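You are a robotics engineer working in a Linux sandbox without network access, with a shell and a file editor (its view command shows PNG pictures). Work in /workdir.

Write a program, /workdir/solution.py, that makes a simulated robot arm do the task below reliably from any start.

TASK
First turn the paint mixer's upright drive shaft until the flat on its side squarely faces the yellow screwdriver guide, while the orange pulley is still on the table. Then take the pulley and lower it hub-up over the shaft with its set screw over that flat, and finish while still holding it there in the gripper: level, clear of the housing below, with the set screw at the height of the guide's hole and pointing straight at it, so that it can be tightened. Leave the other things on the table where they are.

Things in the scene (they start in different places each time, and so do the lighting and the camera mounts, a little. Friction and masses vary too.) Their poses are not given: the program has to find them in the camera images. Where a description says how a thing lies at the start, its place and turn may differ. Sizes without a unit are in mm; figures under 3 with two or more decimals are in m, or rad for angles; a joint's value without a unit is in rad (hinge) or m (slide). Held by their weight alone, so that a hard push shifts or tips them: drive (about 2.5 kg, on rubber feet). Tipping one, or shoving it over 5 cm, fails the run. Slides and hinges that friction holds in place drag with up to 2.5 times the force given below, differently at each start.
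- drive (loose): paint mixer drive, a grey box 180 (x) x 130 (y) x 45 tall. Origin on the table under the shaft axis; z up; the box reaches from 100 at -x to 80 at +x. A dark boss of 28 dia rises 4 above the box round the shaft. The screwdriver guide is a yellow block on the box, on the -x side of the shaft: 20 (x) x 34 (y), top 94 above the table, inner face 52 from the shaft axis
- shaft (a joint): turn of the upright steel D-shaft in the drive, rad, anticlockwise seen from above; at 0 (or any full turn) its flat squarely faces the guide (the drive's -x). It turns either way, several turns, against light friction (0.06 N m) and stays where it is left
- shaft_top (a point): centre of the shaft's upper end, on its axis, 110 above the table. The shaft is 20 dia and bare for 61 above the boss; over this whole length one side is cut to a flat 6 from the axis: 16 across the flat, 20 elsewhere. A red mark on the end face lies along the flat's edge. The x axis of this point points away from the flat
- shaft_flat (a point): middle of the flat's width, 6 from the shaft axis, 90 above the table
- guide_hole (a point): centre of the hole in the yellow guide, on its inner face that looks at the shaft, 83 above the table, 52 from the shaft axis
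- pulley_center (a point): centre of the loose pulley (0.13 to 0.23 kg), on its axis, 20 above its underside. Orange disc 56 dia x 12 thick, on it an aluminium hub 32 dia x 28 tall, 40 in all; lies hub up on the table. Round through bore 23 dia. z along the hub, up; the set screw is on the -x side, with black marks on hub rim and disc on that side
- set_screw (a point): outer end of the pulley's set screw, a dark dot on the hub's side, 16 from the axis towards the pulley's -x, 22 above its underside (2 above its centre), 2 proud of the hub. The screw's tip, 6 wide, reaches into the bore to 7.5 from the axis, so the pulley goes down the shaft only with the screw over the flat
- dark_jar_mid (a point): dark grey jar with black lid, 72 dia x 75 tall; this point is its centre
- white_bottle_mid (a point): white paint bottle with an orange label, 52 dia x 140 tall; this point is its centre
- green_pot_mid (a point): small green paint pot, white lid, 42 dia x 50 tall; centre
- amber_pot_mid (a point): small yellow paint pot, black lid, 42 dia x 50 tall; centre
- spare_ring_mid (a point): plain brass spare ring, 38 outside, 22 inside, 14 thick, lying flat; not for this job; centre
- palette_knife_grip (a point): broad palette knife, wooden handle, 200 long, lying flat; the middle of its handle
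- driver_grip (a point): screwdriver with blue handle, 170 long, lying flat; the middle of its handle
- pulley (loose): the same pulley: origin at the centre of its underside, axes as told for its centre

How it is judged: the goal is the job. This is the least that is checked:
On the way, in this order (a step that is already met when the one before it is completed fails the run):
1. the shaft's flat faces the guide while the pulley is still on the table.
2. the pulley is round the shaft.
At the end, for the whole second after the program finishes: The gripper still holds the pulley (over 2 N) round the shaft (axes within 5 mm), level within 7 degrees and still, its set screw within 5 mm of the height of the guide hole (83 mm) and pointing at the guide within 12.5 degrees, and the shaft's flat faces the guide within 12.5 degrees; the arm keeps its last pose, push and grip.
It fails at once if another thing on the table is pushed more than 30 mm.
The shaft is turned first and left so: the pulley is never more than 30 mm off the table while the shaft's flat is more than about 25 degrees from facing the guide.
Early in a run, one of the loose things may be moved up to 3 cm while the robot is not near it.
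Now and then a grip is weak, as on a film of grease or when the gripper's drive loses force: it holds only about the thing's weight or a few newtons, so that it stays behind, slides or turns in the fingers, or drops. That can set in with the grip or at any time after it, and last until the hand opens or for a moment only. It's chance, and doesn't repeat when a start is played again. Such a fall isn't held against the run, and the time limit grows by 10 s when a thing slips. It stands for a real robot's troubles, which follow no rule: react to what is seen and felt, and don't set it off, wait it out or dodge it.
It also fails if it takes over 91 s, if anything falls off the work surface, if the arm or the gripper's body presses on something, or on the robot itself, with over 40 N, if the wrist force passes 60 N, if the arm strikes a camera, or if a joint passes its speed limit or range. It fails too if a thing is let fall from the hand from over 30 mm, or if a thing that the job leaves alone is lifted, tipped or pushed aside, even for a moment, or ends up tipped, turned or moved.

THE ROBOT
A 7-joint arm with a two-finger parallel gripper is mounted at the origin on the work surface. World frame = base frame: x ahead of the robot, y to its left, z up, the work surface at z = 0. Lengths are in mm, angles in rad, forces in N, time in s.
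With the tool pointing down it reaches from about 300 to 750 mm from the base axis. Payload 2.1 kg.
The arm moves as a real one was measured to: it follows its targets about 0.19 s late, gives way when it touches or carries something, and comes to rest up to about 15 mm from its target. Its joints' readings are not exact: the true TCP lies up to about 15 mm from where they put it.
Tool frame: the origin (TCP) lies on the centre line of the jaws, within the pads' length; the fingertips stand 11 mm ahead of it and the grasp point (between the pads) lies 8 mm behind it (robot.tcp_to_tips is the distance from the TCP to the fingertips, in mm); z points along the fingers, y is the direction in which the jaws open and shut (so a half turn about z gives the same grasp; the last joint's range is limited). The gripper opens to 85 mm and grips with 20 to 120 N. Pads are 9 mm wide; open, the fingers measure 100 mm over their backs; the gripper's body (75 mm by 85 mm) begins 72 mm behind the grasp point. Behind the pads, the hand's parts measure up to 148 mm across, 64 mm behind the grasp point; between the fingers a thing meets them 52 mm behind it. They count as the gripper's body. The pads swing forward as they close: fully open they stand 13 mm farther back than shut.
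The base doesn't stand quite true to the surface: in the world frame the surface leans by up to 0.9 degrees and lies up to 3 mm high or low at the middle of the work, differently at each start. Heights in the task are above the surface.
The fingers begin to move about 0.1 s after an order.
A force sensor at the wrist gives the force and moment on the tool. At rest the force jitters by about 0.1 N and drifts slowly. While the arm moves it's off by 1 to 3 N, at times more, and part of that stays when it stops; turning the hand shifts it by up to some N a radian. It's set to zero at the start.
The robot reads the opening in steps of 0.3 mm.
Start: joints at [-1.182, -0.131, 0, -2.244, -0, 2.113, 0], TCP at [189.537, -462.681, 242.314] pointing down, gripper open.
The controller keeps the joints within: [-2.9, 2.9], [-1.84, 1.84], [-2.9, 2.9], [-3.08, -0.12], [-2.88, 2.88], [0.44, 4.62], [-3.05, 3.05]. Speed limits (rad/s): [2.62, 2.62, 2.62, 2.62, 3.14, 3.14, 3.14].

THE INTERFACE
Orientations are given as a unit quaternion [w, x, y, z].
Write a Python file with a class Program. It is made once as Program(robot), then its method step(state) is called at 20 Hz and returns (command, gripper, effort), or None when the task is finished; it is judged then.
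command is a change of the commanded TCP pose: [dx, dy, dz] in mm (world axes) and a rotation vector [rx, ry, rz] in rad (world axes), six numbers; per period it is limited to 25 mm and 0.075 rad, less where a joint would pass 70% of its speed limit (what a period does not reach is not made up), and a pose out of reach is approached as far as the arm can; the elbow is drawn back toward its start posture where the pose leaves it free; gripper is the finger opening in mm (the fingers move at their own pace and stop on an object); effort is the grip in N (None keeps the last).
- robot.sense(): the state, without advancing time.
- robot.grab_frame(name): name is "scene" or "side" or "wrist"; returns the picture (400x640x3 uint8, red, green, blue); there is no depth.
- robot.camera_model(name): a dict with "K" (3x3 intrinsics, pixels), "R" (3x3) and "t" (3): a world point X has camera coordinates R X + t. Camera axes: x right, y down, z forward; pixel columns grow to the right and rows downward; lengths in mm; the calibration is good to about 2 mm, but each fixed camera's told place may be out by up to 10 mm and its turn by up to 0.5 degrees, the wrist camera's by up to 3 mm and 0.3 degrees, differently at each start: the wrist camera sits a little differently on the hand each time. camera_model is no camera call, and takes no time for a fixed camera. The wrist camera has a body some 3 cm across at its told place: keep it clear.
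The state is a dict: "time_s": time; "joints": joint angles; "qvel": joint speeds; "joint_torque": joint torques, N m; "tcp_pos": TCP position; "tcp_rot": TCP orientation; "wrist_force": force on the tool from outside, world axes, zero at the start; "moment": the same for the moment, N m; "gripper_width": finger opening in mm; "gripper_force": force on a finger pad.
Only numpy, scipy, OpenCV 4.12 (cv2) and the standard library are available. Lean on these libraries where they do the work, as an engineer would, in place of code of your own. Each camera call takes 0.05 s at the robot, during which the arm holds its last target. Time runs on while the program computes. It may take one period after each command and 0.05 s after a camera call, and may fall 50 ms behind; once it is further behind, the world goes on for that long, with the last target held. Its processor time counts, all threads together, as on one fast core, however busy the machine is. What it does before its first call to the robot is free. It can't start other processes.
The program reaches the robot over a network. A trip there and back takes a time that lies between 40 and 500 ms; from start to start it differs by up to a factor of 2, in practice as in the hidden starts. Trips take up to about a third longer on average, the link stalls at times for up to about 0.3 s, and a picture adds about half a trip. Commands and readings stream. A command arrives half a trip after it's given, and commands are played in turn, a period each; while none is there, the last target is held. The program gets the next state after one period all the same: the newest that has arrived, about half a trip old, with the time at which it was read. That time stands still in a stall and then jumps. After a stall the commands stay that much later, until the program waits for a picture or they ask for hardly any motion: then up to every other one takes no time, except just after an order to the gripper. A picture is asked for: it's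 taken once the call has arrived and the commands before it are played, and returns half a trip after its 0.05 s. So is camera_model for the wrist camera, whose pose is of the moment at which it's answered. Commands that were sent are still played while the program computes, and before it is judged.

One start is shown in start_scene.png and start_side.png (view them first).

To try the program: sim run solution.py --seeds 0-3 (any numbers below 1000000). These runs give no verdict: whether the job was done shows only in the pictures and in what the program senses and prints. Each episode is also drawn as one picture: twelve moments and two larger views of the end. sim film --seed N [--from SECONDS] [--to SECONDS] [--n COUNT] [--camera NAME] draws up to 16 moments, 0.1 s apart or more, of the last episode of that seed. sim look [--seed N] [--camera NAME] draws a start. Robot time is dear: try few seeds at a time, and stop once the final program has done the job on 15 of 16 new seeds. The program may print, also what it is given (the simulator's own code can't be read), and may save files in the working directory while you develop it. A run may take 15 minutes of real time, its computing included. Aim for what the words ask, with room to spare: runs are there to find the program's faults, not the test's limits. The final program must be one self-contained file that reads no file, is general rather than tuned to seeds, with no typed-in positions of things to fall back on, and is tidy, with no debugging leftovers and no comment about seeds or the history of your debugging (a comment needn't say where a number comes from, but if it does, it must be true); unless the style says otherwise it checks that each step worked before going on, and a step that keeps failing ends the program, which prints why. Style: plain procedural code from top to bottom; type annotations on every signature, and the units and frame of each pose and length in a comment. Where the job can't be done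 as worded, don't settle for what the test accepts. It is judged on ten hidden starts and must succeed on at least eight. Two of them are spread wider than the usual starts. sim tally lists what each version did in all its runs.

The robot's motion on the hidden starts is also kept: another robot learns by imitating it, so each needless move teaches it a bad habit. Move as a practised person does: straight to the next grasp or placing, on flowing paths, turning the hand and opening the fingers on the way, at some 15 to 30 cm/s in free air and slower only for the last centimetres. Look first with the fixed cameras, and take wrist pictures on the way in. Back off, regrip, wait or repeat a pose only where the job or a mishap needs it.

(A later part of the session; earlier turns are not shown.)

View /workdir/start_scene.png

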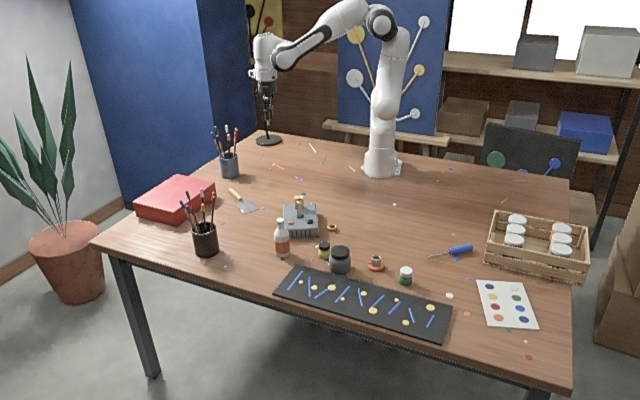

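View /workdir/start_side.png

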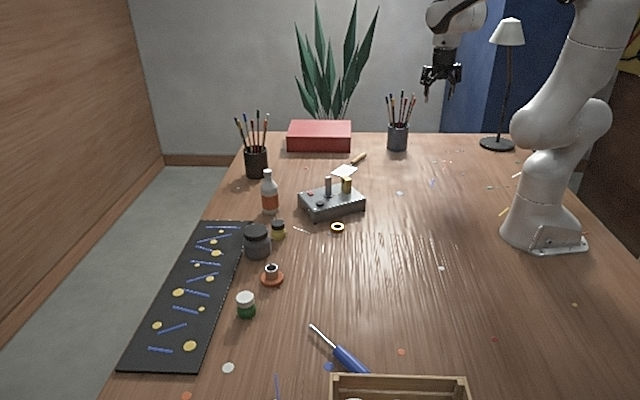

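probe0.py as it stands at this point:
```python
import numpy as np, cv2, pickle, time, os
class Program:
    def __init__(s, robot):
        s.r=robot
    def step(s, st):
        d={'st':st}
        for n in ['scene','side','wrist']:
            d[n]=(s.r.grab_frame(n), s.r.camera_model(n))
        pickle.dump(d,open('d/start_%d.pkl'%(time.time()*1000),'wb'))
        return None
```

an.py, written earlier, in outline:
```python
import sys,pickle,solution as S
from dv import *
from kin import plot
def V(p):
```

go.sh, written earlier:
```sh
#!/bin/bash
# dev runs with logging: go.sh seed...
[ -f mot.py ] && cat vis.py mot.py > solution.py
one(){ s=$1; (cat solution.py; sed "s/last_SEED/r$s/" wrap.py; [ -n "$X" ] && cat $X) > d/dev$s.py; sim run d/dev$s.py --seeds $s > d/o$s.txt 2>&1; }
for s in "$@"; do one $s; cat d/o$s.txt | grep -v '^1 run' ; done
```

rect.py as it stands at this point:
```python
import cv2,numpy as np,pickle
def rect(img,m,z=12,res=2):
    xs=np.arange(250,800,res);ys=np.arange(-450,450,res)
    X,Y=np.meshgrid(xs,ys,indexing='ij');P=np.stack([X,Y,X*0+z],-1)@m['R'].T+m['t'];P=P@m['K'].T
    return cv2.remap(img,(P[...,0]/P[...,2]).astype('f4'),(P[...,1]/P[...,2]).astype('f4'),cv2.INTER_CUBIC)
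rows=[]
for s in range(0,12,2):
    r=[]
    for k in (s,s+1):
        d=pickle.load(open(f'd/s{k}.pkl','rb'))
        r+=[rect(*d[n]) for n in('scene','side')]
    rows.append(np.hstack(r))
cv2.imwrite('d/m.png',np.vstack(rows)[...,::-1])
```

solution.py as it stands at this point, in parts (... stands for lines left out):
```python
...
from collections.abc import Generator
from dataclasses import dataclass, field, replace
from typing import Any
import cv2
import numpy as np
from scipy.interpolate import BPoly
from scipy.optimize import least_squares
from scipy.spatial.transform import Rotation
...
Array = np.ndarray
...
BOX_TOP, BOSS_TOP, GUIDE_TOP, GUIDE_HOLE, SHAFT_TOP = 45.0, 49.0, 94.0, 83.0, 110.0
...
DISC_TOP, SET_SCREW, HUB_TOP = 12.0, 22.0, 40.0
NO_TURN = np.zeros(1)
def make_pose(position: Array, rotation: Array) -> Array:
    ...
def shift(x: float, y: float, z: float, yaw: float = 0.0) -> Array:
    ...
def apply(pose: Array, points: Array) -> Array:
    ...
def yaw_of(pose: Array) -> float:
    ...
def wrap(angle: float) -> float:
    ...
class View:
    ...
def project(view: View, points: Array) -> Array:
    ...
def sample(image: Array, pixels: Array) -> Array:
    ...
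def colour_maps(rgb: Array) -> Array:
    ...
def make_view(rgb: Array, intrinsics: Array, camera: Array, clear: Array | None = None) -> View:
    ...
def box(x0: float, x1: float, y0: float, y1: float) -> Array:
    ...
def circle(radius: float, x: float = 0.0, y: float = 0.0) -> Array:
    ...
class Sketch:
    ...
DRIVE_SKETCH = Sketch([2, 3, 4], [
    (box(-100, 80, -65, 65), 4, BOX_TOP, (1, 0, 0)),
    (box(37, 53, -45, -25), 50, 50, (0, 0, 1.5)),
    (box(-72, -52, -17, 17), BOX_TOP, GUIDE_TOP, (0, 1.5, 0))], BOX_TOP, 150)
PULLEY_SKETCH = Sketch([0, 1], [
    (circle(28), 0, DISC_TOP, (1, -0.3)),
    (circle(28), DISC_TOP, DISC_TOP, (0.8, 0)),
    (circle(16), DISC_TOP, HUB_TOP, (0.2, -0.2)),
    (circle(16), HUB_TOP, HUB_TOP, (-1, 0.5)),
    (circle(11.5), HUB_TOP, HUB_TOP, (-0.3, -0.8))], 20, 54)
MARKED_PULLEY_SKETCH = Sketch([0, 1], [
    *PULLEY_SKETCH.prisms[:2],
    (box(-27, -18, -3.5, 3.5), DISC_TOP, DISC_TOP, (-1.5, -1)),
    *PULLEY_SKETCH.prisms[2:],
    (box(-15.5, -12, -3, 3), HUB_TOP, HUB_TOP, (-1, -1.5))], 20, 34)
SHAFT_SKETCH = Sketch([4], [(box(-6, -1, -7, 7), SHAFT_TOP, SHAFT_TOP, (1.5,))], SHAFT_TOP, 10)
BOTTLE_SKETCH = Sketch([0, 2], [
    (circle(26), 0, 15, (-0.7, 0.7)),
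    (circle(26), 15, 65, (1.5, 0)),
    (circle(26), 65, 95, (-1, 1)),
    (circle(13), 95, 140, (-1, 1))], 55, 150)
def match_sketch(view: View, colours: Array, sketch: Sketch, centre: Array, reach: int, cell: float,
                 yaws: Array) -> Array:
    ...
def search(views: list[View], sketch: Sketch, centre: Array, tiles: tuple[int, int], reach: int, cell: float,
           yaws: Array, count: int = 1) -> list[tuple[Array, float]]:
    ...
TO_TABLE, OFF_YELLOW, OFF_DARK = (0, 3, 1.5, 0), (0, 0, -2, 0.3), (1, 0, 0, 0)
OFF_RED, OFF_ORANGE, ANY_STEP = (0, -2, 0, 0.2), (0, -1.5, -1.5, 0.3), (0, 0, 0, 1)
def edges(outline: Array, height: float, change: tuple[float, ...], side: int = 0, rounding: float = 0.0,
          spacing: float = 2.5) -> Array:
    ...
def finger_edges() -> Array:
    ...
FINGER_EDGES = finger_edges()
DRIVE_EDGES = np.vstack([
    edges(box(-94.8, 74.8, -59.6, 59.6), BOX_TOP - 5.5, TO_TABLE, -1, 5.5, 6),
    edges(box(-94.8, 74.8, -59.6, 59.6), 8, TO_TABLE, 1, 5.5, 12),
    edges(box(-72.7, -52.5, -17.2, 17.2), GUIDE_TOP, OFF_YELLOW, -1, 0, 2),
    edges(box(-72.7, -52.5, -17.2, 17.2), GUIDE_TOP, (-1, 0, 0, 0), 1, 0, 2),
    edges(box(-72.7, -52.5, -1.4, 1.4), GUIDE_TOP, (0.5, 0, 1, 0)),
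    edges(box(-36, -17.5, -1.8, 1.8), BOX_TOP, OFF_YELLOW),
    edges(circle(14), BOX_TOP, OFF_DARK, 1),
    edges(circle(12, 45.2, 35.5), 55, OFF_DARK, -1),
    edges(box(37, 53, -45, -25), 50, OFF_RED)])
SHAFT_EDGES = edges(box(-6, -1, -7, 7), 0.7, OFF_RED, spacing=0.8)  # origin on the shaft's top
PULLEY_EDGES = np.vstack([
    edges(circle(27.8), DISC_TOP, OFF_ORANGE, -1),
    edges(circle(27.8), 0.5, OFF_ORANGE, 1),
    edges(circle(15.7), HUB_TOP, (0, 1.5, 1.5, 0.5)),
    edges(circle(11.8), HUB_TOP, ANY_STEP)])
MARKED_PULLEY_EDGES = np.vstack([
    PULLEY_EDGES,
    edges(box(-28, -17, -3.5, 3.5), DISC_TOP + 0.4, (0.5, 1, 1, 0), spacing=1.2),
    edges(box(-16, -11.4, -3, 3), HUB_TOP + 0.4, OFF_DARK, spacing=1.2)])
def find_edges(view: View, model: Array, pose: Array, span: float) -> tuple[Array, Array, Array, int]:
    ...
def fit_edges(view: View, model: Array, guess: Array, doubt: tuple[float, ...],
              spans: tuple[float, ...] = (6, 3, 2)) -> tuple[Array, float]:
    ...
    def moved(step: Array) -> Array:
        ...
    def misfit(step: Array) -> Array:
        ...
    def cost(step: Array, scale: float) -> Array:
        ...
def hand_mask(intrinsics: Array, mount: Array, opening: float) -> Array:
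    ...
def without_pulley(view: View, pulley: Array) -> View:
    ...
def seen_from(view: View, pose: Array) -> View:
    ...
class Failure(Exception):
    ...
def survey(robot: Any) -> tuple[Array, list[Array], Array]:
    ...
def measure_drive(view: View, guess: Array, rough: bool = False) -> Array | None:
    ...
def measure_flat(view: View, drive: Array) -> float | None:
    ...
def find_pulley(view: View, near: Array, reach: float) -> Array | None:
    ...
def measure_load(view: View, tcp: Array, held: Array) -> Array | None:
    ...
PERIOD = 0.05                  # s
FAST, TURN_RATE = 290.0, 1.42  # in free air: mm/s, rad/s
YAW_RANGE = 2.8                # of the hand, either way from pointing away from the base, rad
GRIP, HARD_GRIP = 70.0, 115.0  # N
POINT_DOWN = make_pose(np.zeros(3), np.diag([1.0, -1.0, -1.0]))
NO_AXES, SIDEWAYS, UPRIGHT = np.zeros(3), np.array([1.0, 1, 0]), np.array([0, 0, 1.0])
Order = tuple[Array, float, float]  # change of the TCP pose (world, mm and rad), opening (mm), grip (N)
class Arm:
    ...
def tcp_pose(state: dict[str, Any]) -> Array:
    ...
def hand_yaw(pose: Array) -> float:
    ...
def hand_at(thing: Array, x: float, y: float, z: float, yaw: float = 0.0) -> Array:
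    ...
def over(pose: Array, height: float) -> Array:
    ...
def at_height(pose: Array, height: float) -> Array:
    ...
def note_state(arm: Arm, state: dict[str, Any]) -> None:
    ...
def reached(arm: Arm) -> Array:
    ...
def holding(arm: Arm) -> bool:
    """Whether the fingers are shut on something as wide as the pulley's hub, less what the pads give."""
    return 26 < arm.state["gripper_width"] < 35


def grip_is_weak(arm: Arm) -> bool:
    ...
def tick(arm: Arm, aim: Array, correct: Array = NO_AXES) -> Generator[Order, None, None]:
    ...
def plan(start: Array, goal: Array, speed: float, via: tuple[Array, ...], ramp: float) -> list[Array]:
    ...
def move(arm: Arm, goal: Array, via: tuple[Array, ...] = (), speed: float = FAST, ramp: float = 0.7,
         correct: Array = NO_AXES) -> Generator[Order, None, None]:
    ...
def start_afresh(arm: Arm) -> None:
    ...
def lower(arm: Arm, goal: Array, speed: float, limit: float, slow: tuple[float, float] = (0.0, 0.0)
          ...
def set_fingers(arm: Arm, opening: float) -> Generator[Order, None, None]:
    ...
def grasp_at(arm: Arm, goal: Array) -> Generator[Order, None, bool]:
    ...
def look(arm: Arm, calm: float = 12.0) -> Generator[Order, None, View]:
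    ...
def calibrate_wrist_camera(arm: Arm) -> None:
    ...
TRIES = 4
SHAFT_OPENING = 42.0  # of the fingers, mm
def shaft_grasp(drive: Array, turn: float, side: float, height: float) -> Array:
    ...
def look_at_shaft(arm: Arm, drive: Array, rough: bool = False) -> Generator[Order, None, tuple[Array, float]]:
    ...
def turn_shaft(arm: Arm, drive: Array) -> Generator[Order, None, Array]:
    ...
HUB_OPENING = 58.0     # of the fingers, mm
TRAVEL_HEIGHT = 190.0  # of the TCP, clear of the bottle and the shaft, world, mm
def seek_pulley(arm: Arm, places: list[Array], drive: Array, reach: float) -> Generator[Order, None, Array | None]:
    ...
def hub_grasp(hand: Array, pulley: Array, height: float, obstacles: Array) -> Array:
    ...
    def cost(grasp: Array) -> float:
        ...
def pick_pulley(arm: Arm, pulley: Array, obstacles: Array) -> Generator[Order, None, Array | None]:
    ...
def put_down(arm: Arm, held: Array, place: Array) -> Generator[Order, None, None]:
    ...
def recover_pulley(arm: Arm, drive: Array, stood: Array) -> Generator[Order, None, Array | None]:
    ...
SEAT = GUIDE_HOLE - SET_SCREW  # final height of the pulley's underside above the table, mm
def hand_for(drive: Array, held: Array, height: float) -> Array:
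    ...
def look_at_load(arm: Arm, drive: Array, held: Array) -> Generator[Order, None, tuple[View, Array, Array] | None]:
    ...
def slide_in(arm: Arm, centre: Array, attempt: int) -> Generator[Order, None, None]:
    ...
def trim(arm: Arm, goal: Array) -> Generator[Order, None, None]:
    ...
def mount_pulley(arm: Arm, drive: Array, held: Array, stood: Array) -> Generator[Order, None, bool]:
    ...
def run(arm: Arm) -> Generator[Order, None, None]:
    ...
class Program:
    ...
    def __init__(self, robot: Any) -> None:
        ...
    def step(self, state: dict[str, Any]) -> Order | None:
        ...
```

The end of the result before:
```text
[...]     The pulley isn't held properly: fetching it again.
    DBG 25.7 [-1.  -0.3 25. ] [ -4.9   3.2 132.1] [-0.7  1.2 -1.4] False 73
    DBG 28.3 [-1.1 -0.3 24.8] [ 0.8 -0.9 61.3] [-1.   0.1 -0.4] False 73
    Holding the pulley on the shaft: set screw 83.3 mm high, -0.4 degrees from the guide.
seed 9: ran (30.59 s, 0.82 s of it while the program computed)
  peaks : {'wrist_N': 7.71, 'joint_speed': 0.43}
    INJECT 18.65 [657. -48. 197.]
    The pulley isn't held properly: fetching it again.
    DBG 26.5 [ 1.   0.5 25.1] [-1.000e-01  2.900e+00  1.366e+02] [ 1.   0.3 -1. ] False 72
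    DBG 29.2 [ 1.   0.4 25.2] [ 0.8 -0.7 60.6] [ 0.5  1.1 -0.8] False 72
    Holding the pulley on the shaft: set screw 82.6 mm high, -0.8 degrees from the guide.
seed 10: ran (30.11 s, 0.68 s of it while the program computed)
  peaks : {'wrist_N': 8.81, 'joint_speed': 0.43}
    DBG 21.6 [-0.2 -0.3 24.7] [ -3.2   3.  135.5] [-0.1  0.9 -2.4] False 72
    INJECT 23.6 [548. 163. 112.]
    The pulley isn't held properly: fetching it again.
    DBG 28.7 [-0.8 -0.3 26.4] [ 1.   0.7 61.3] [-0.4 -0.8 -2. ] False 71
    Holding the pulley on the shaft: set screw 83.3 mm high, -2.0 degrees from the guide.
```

```bash
cd /workdir; sim film --seed 9 --from 18.6 --to 25 --n 12 --camera side; t(){ (echo "COND='$2'"; cat inj.py) > d/x.py; X=d/x.py ./go.sh $1; }
t 0 'a.ahead>0'
t 2 'np.linalg.norm(st["tcp_pos"][:2]-s.t0[:2])>260'
t 4 'np.linalg.norm(st["tcp_pos"][:2]-s.t0[:2])>330'; ls -t pics | head -5
```

```text
picture: /workdir/pics/part_0_9.png
seed 0: ran (37.24 s, 1.14 s of it while the program computed)
  peaks : {'wrist_N': 10.99, 'joint_speed': 0.41}
    DBG 20.0 [ 1.5  0.  25.2] [ -1.8  -1.8 133.9] [-0.9  0.4 -1.1] False 72
    INJECT 19.825 [625. 285. 169.]
    The pulley isn't held properly: fetching it again.
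    DBG 33.0 [ 1.6 -0.1 25.3] [ -2.7   2.1 134.2] [0.5 0.9 0.8] False 71
    DBG 35.9 [ 1.2 -0.1 24.2] [-0.3 -0.8 60.1] [-0.3  0.7  1.1] False 72
    Holding the pulley on the shaft: set screw 82.1 mm high, 1.1 degrees from the guide.
seed 2: ran (35.52 s, 1.12 s of it while the program computed)
  peaks : {'wrist_N': 7.55, 'joint_speed': 0.44}
    The pulley isn't held properly: fetching it again.
    INJECT 23.65 [556. -56. 203.]
    The pulley isn't held properly: fetching it again.
    DBG 31.4 [ 0.8 -0.3 26.2] [ -1.6   3.5 132.1] [0.1 0.6 0.1] False 72
    DBG 34.1 [ 0.5 -0.4 25.3] [-0.3 -0.4 61.1] [ 0.6  0.8 -0.1] False 72
    Holding the pulley on the shaft: set screw 83.1 mm high, -0.1 degrees from the guide.
seed 4: ran (29.17 s, 1.07 s of it while the program computed)
  peaks : {'wrist_N': 8.3, 'joint_speed': 0.45}
    INJECT 20.7333 [525. 143. 210.]
    The pulley isn't held properly: fetching it again.
    Stopped: the pulley isn't to be seen standing hub up.
film_32_4.png
film_31_2.png
film_30_0.png
part_0_9.png
film_29_10.png
```

View /workdir/pics/film_32_4.png

```bash
cd /workdir; python3 an.py 0 | awk '$1>=8 && $1<=14' | cut -c1-90 | head -30; python3 an.py 2 | cut -c1-90 | head -24
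```

View /workdir/d/m2.png

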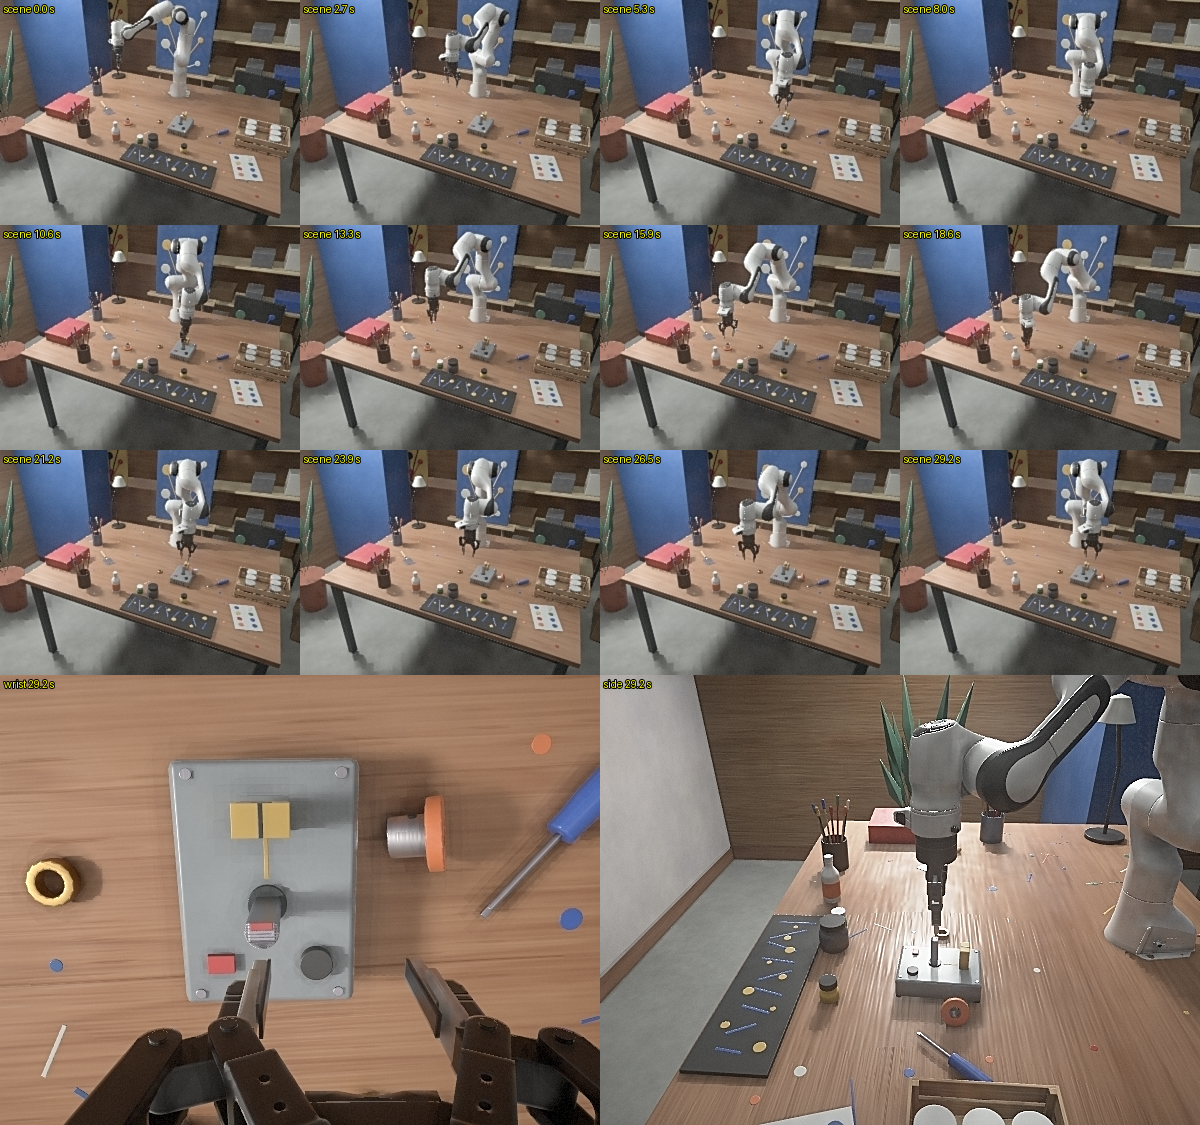

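```text
8 20.03 MARKED_PULLEY_EDGES [626.65 284.29 143.26  -1.22  -0.93   2.72] 0.83 
8 20.03 DRIVE_EDGES [631.96 284.91   9.25  -0.58  -1.4    3.97] 0.98 [629.2  285.83 119.21
13 26.08 PULLEY_EDGES [584.9   75.     2.32  -0.47  -1.11   0.  ] 0.95 
13 26.08 MARKED_PULLEY_EDGES [585.19  74.86   1.84  -0.71  -1.49   4.28] 0.92 
14 28.12 PULLEY_EDGES [579.32  80.73   4.12  -0.67  -1.11   4.28] 0.78 
14 28.12 MARKED_PULLEY_EDGES [578.95  80.66   4.59  -0.68  -0.97   4.52] 0.81 
2 0.0 FINGER_EDGES [ 2.52 -1.05  0.52  0.07 -0.03  0.06] 0.89 
3 2.57 DRIVE_EDGES [ 453.42 -336.81   -1.14   -0.7    -0.45  -23.12] 0.96 [ 453.15 -335.24
3 2.57 SHAFT_EDGES [   0.16    0.4   109.9    -0.     -0.   -136.18] 0.98 
4 4.13 DRIVE_EDGES [ 455.52 -333.61   -0.58   -0.41   -0.58  -22.76] 0.97 [ 454.81 -332.46
4 4.13 SHAFT_EDGES [   0.83   -0.11  109.84   -0.     -0.   -134.16] 0.87 
5 8.77 DRIVE_EDGES [ 456.14 -332.43    0.22   -0.49   -0.57  -23.08] 0.78 [ 455.51 -331.14
5 8.77 SHAFT_EDGES [ -0.36   0.63 109.6   -0.    -0.    -1.45] 0.91 
6 11.89 PULLEY_EDGES [617.91 209.24  -0.58   0.01  -0.89  -0.  ] 0.88 
6 11.89 MARKED_PULLEY_EDGES [617.97 209.12   0.07   0.78  -0.74 -42.16] 0.76 
7 14.41 PULLEY_EDGES [619.18 210.17   4.     0.75  -0.73 -42.16] 0.81 
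7 14.41 MARKED_PULLEY_EDGES [618.93 210.29   4.38   0.71  -0.7  -42.59] 0.83 
8 18.45 PULLEY_EDGES [626.32 206.86   0.65  -0.26  -1.21   0.  ] 0.92 
8 18.45 MARKED_PULLEY_EDGES [626.81 206.71  -0.09   0.84  -1.63 -42.39] 0.88 
9 20.15 PULLEY_EDGES [623.59 209.25   3.85   0.88  -1.02 -42.38] 0.81 
9 20.15 MARKED_PULLEY_EDGES [623.28 209.4    4.19   0.76  -0.84 -42.11] 0.82 
10 25.06 PULLEY_EDGES [ 532.61 -133.19   -5.21   -0.34   -0.83    0.  ] 0.87 
10 25.06 MARKED_PULLEY_EDGES [ 532.67 -133.29   -5.12   -0.25   -1.22  -15.37] 0.84 
11 26.84 PULLEY_EDGES [ 532.29 -129.76   -1.1    -0.21   -0.8   -15.37] 0.84 
11 26.84 MARKED_PULLEY_EDGES [ 531.99 -129.74   -0.84   -0.29   -0.6   -15.24] 0.83 
12 31.35 MARKED_PULLEY_EDGES [ 454.86 -328.14  132.09   -0.49    0.09  -22.68] 0.78 
12 31.35 DRIVE_EDGES [ 455.74 -333.9     0.01   -0.51   -0.58  -22.87] 0.93 [ 455.09 -332.
13 34.12 MARKED_PULLEY_EDGES [ 455.17 -331.87   61.43    0.05    0.15  -22.78] 0.79 
13 34.12 DRIVE_EDGES [ 456.09 -332.47    0.32   -0.56   -0.68  -22.7 ] 0.96 [ 455.31 -330.
13 34.12 SHAFT_EDGES [  0.38  -0.27 109.4   -0.     0.    -2.67] 0.87
```

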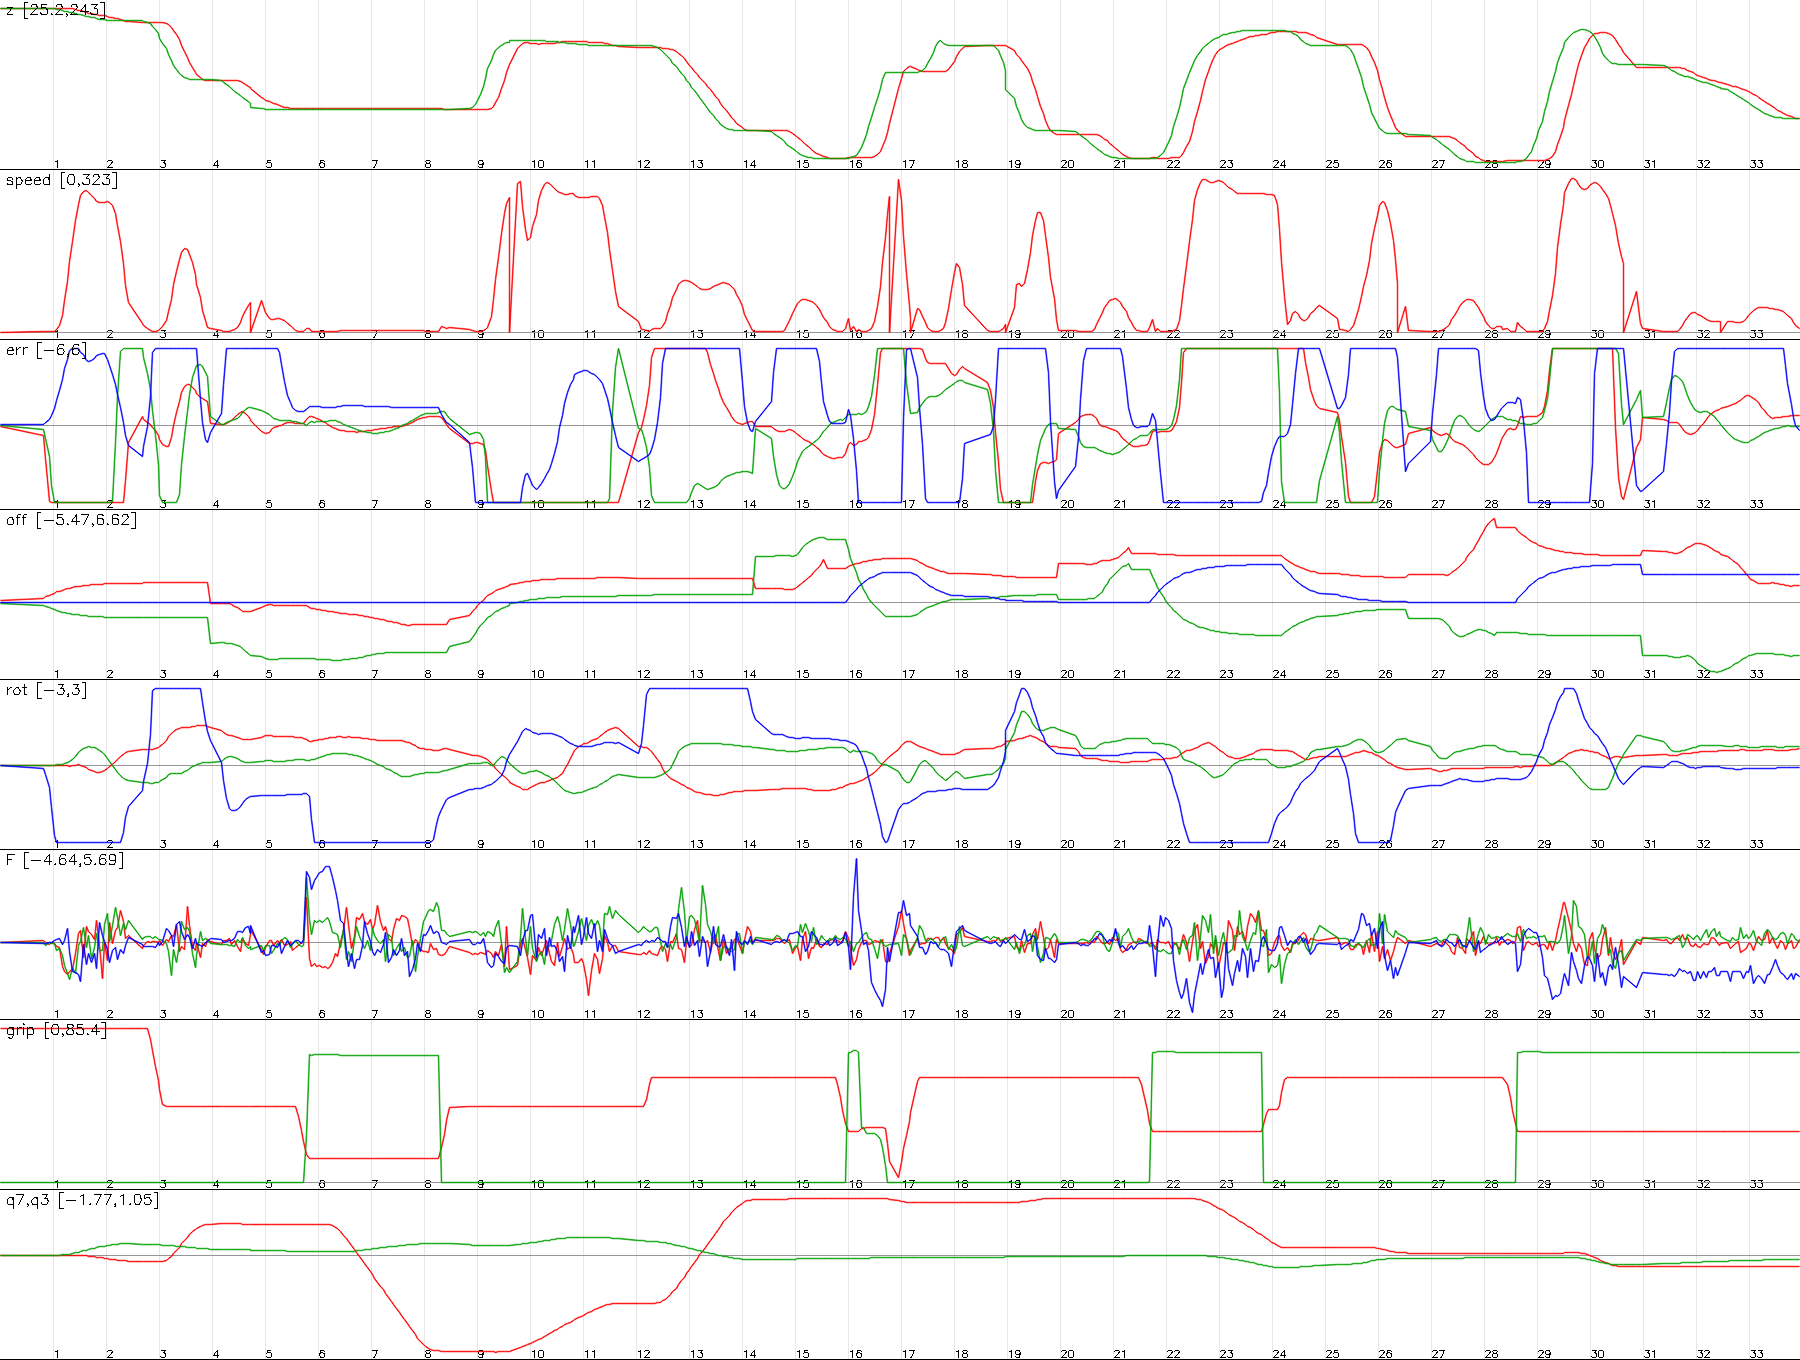

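```bash
cd /workdir; python3 -c "
import pickle;L=pickle.load(open('d/r8.pkl','rb'));print(L['st'][-1][0]['gripper_width'])"
sed -i 's/return 26 < arm.state/return 22 < arm.state/' mot.py; cat vis.py mot.py > solution.py
for s in $(seq 100 129); do sim run probe0.py --seeds $s >/dev/null; mv d/start_*.pkl d/s$s.pkl; done
cat > t3.py <<'E'
from an import *
class R:
    def __init__(s,d):s.d=d
    def camera_model(s,n):return s.d[n][1]
    def grab_frame(s,n):return s.d[n][0]
os=S.search;sc=[]
def se(*a,**k):r=os(*a,**k);sc.append([round(x[1],2) for x in r]);return r
S.search=se;I=[]
for k in range(100,130):
    d=pickle.load(open(f'd/s{k}.pkl','rb'));sc.clear();D,P,B=S.survey(R(d))
    im,m=d['wrist'];told=np.linalg.inv(S.make_pose(m['t'],m['R'])@S.tcp_pose(d['st']));p,q=S.fit_edges(S.make_view(im,m['K'],told),S.FINGER_EDGES,np.eye(4),(3,3,2,.002,.002,.002),(12,6,3,2))
    print(k,D[:2,3],round(np.degrees(S.yaw_of(D))),P[0][:2,3],B[:2,3],round(np.linalg.norm((P[0]-B)[:2,3])),sc,p[:3,3],round(q,2))
    im,m=d['side'];v=S.make_view(im,m['K'],np.linalg.inv(S.make_pose(m['t'],m['R'])))
    I.append(np.hstack([cv2.resize(cv2.getRectSubPix(im,(2*h,2*h),tuple(S.project(v,p[:3,3]+(0,0,z)))),(120,120)) for p,h,z in((D,55,45),(P[0],24,20),(B,35,70))]))
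tile(I,5)
E
python3 t3.py
```

View /workdir/d/m.png

```text
26.039999999999996
100 [480.  95.] 30 [ 496.5 -129. ] [ 776. -117.] 280 [[0.83], [0.65], [0.76, 0.52, 0.48, 0.47]] [ 2.13 -0.2  -0.25] 0.91
101 [ 450. -285.] -15 [538.5  78. ] [ 716. -135.] 277 [[0.74], [0.59], [0.71, 0.5, 0.44, 0.41]] [ 1.43 -0.86 -0.8 ] 0.99
102 [ 460. -195.] -15 [604.5  96. ] [ 824. -117.] 306 [[0.68], [0.45], [0.66, 0.41, 0.41, 0.39]] [-0.97 -0.2   2.78] 0.93
103 [500. 125.] 15 [ 499.5 -249. ] [722. -87.] 275 [[0.6], [0.52], [0.65, 0.65, 0.43, 0.35]] [ 1.51 -1.94  0.32] 0.89
104 [ 570. -195.] -15 [529.5 231. ] [740. -99.] 391 [[0.72], [0.52], [0.66, 0.66, 0.44, 0.43]] [ 1.62  0.16 -0.46] 1.0
105 [ 550. -185.] 0 [520.5 177. ] [ 740. -105.] 357 [[0.7], [0.52], [0.71, 0.48, 0.45, 0.44]] [-0.42 -3.29 -0.48] 0.92
106 [490. 125.] -15 [ 550.5 -264. ] [ 806. -165.] 274 [[0.87], [0.59], [0.77, 0.41, 0.41, 0.4]] [-0.04 -0.93 -0.85] 1.0
107 [ 470. -205.] 0 [466.5 135. ] [722. -93.] 342 [[0.77], [0.56], [0.75, 0.6, 0.44, 0.43]] [ 0.3  -1.22  1.31] 0.76
108 [ 550. -295.] 0 [532.5  87. ] [ 800. -135.] 348 [[0.67], [0.52], [0.65, 0.42, 0.37, 0.36]] [ 2.44 -0.23  1.85] 0.98
109 [ 600. -195.] 15 [490.5 312. ] [722. -87.] 461 [[0.67], [0.45], [0.71, 0.58, 0.47, 0.43]] [-0.55 -3.38 -0.01] 0.88
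110 [440. 235.] 0 [ 553.5 -114. ] [800. -99.] 247 [[0.72], [0.39], [0.53, 0.47, 0.46, 0.43]] [ 1.92 -0.58 -1.14] 0.94
111 [ 450. -185.] 0 [583.5 186. ] [ 704. -117.] 326 [[0.74], [0.56], [0.71, 0.48, 0.47, 0.43]] [ 1.16 -1.14 -0.13] 0.88
112 [ 560. -125.] -30 [376.5 393. ] [518. 237.] 211 [[0.75], [0.38], [0.71, 0.46, 0.39, 0.38]] [-0.24 -2.25 -0.42] 0.76
113 [ 460. -265.] 0 [553.5 264. ] [746. -87.] 400 [[0.65], [0.57], [0.7, 0.45, 0.37, 0.35]] [-2.33 -0.89  0.13] 0.84
114 [540. 225.] 15 [ 562.5 -240. ] [740. -69.] 246 [[0.82], [0.52], [0.78, 0.49, 0.39, 0.39]] [ 1.07 -0.75  1.36] 0.89
115 [580. 225.] 15 [ 538.5 -279. ] [ 728. -129.] 242 [[0.68], [0.63], [0.63, 0.5, 0.45, 0.4]] [-0.91 -0.38  3.55] 0.95
116 [ 570. -165.] 30 [646.5 192. ] [704. -99.] 297 [[0.7], [0.47], [0.79, 0.46, 0.44, 0.37]] [-2.24  1.01  0.82] 0.94
117 [480. 155.] 15 [ 487.5 -111. ] [716. -69.] 232 [[0.61], [0.36], [0.67, 0.48, 0.44, 0.41]] [-0.87 -0.69  2.9 ] 0.97
118 [450. 285.] -15 [ 466.5 -228. ] [ 764. -105.] 322 [[0.86], [0.66], [0.72, 0.56, 0.41, 0.4]] [-0.04  0.49  1.1 ] 0.89
119 [ 610. -215.] -30 [511.5 288. ] [ 722. -111.] 451 [[0.68], [0.45], [0.72, 0.47, 0.46, 0.45]] [ 3.1  -1.09 -1.61] 0.89
120 [ 560. -305.] 15 [646.5 312. ] [ 770. -135.] 464 [[0.59], [0.59], [0.69, 0.58, 0.44, 0.4]] [-0.14  0.93  1.07] 0.93
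121 [ 500. -245.] 30 [478.5  99. ] [ 722. -111.] 322 [[0.7], [0.61], [0.74, 0.49, 0.42, 0.4]] [-1.55 -2.42 -0.65] 0.77
122 [ 640. -315.] -30 [499.5 282. ] [752. -99.] 457 [[0.64], [0.45], [0.7, 0.53, 0.45, 0.42]] [ 1.19 -1.03  2.04] 1.0
123 [390. 225.] -15 [ 481.5 -288. ] [ 746. -111.] 318 [[0.83], [0.65], [0.72, 0.47, 0.38, 0.38]] [ 0.54 -0.32 -1.1 ] 0.9
124 [490. -75.] -15 [517.5 180. ] [716. -63.] 314 [[0.74], [0.49], [0.72, 0.71, 0.4, 0.38]] [ 2.03 -0.85  1.19] 0.81
125 [ 460. -155.] -30 [460.5 138. ] [ 764. -141.] 412 [[0.71], [0.73], [0.69, 0.64, 0.42, 0.39]] [ 0.1  -1.63  0.11] 0.88
126 [580. 195.] 0 [ 541.5 -186. ] [ 746. -111.] 218 [[0.79], [0.73], [0.72, 0.5, 0.47, 0.46]] [0.73 0.51 0.39] 0.94
127 [ 560. -175.] -15 [481.5 162. ] [ 728. -141.] 391 [[0.71], [0.5], [0.77, 0.42, 0.4, 0.39]] [1.16 0.3  1.58] 1.0
128 [570. 145.] -30 [ 601.5 -237. ] [ 806. -135.] 229 [[0.77], [0.6], [0.62, 0.51, 0.41, 0.41]] [-1.77 -2.06  0.25] 0.95
129 [560. 275.] 15 [ 547.5 -219. ] [788. -93.] 272 [[0.81], [0.48], [0.7, 0.58, 0.42, 0.42]] [1.52 0.8  1.1 ] 0.81
```

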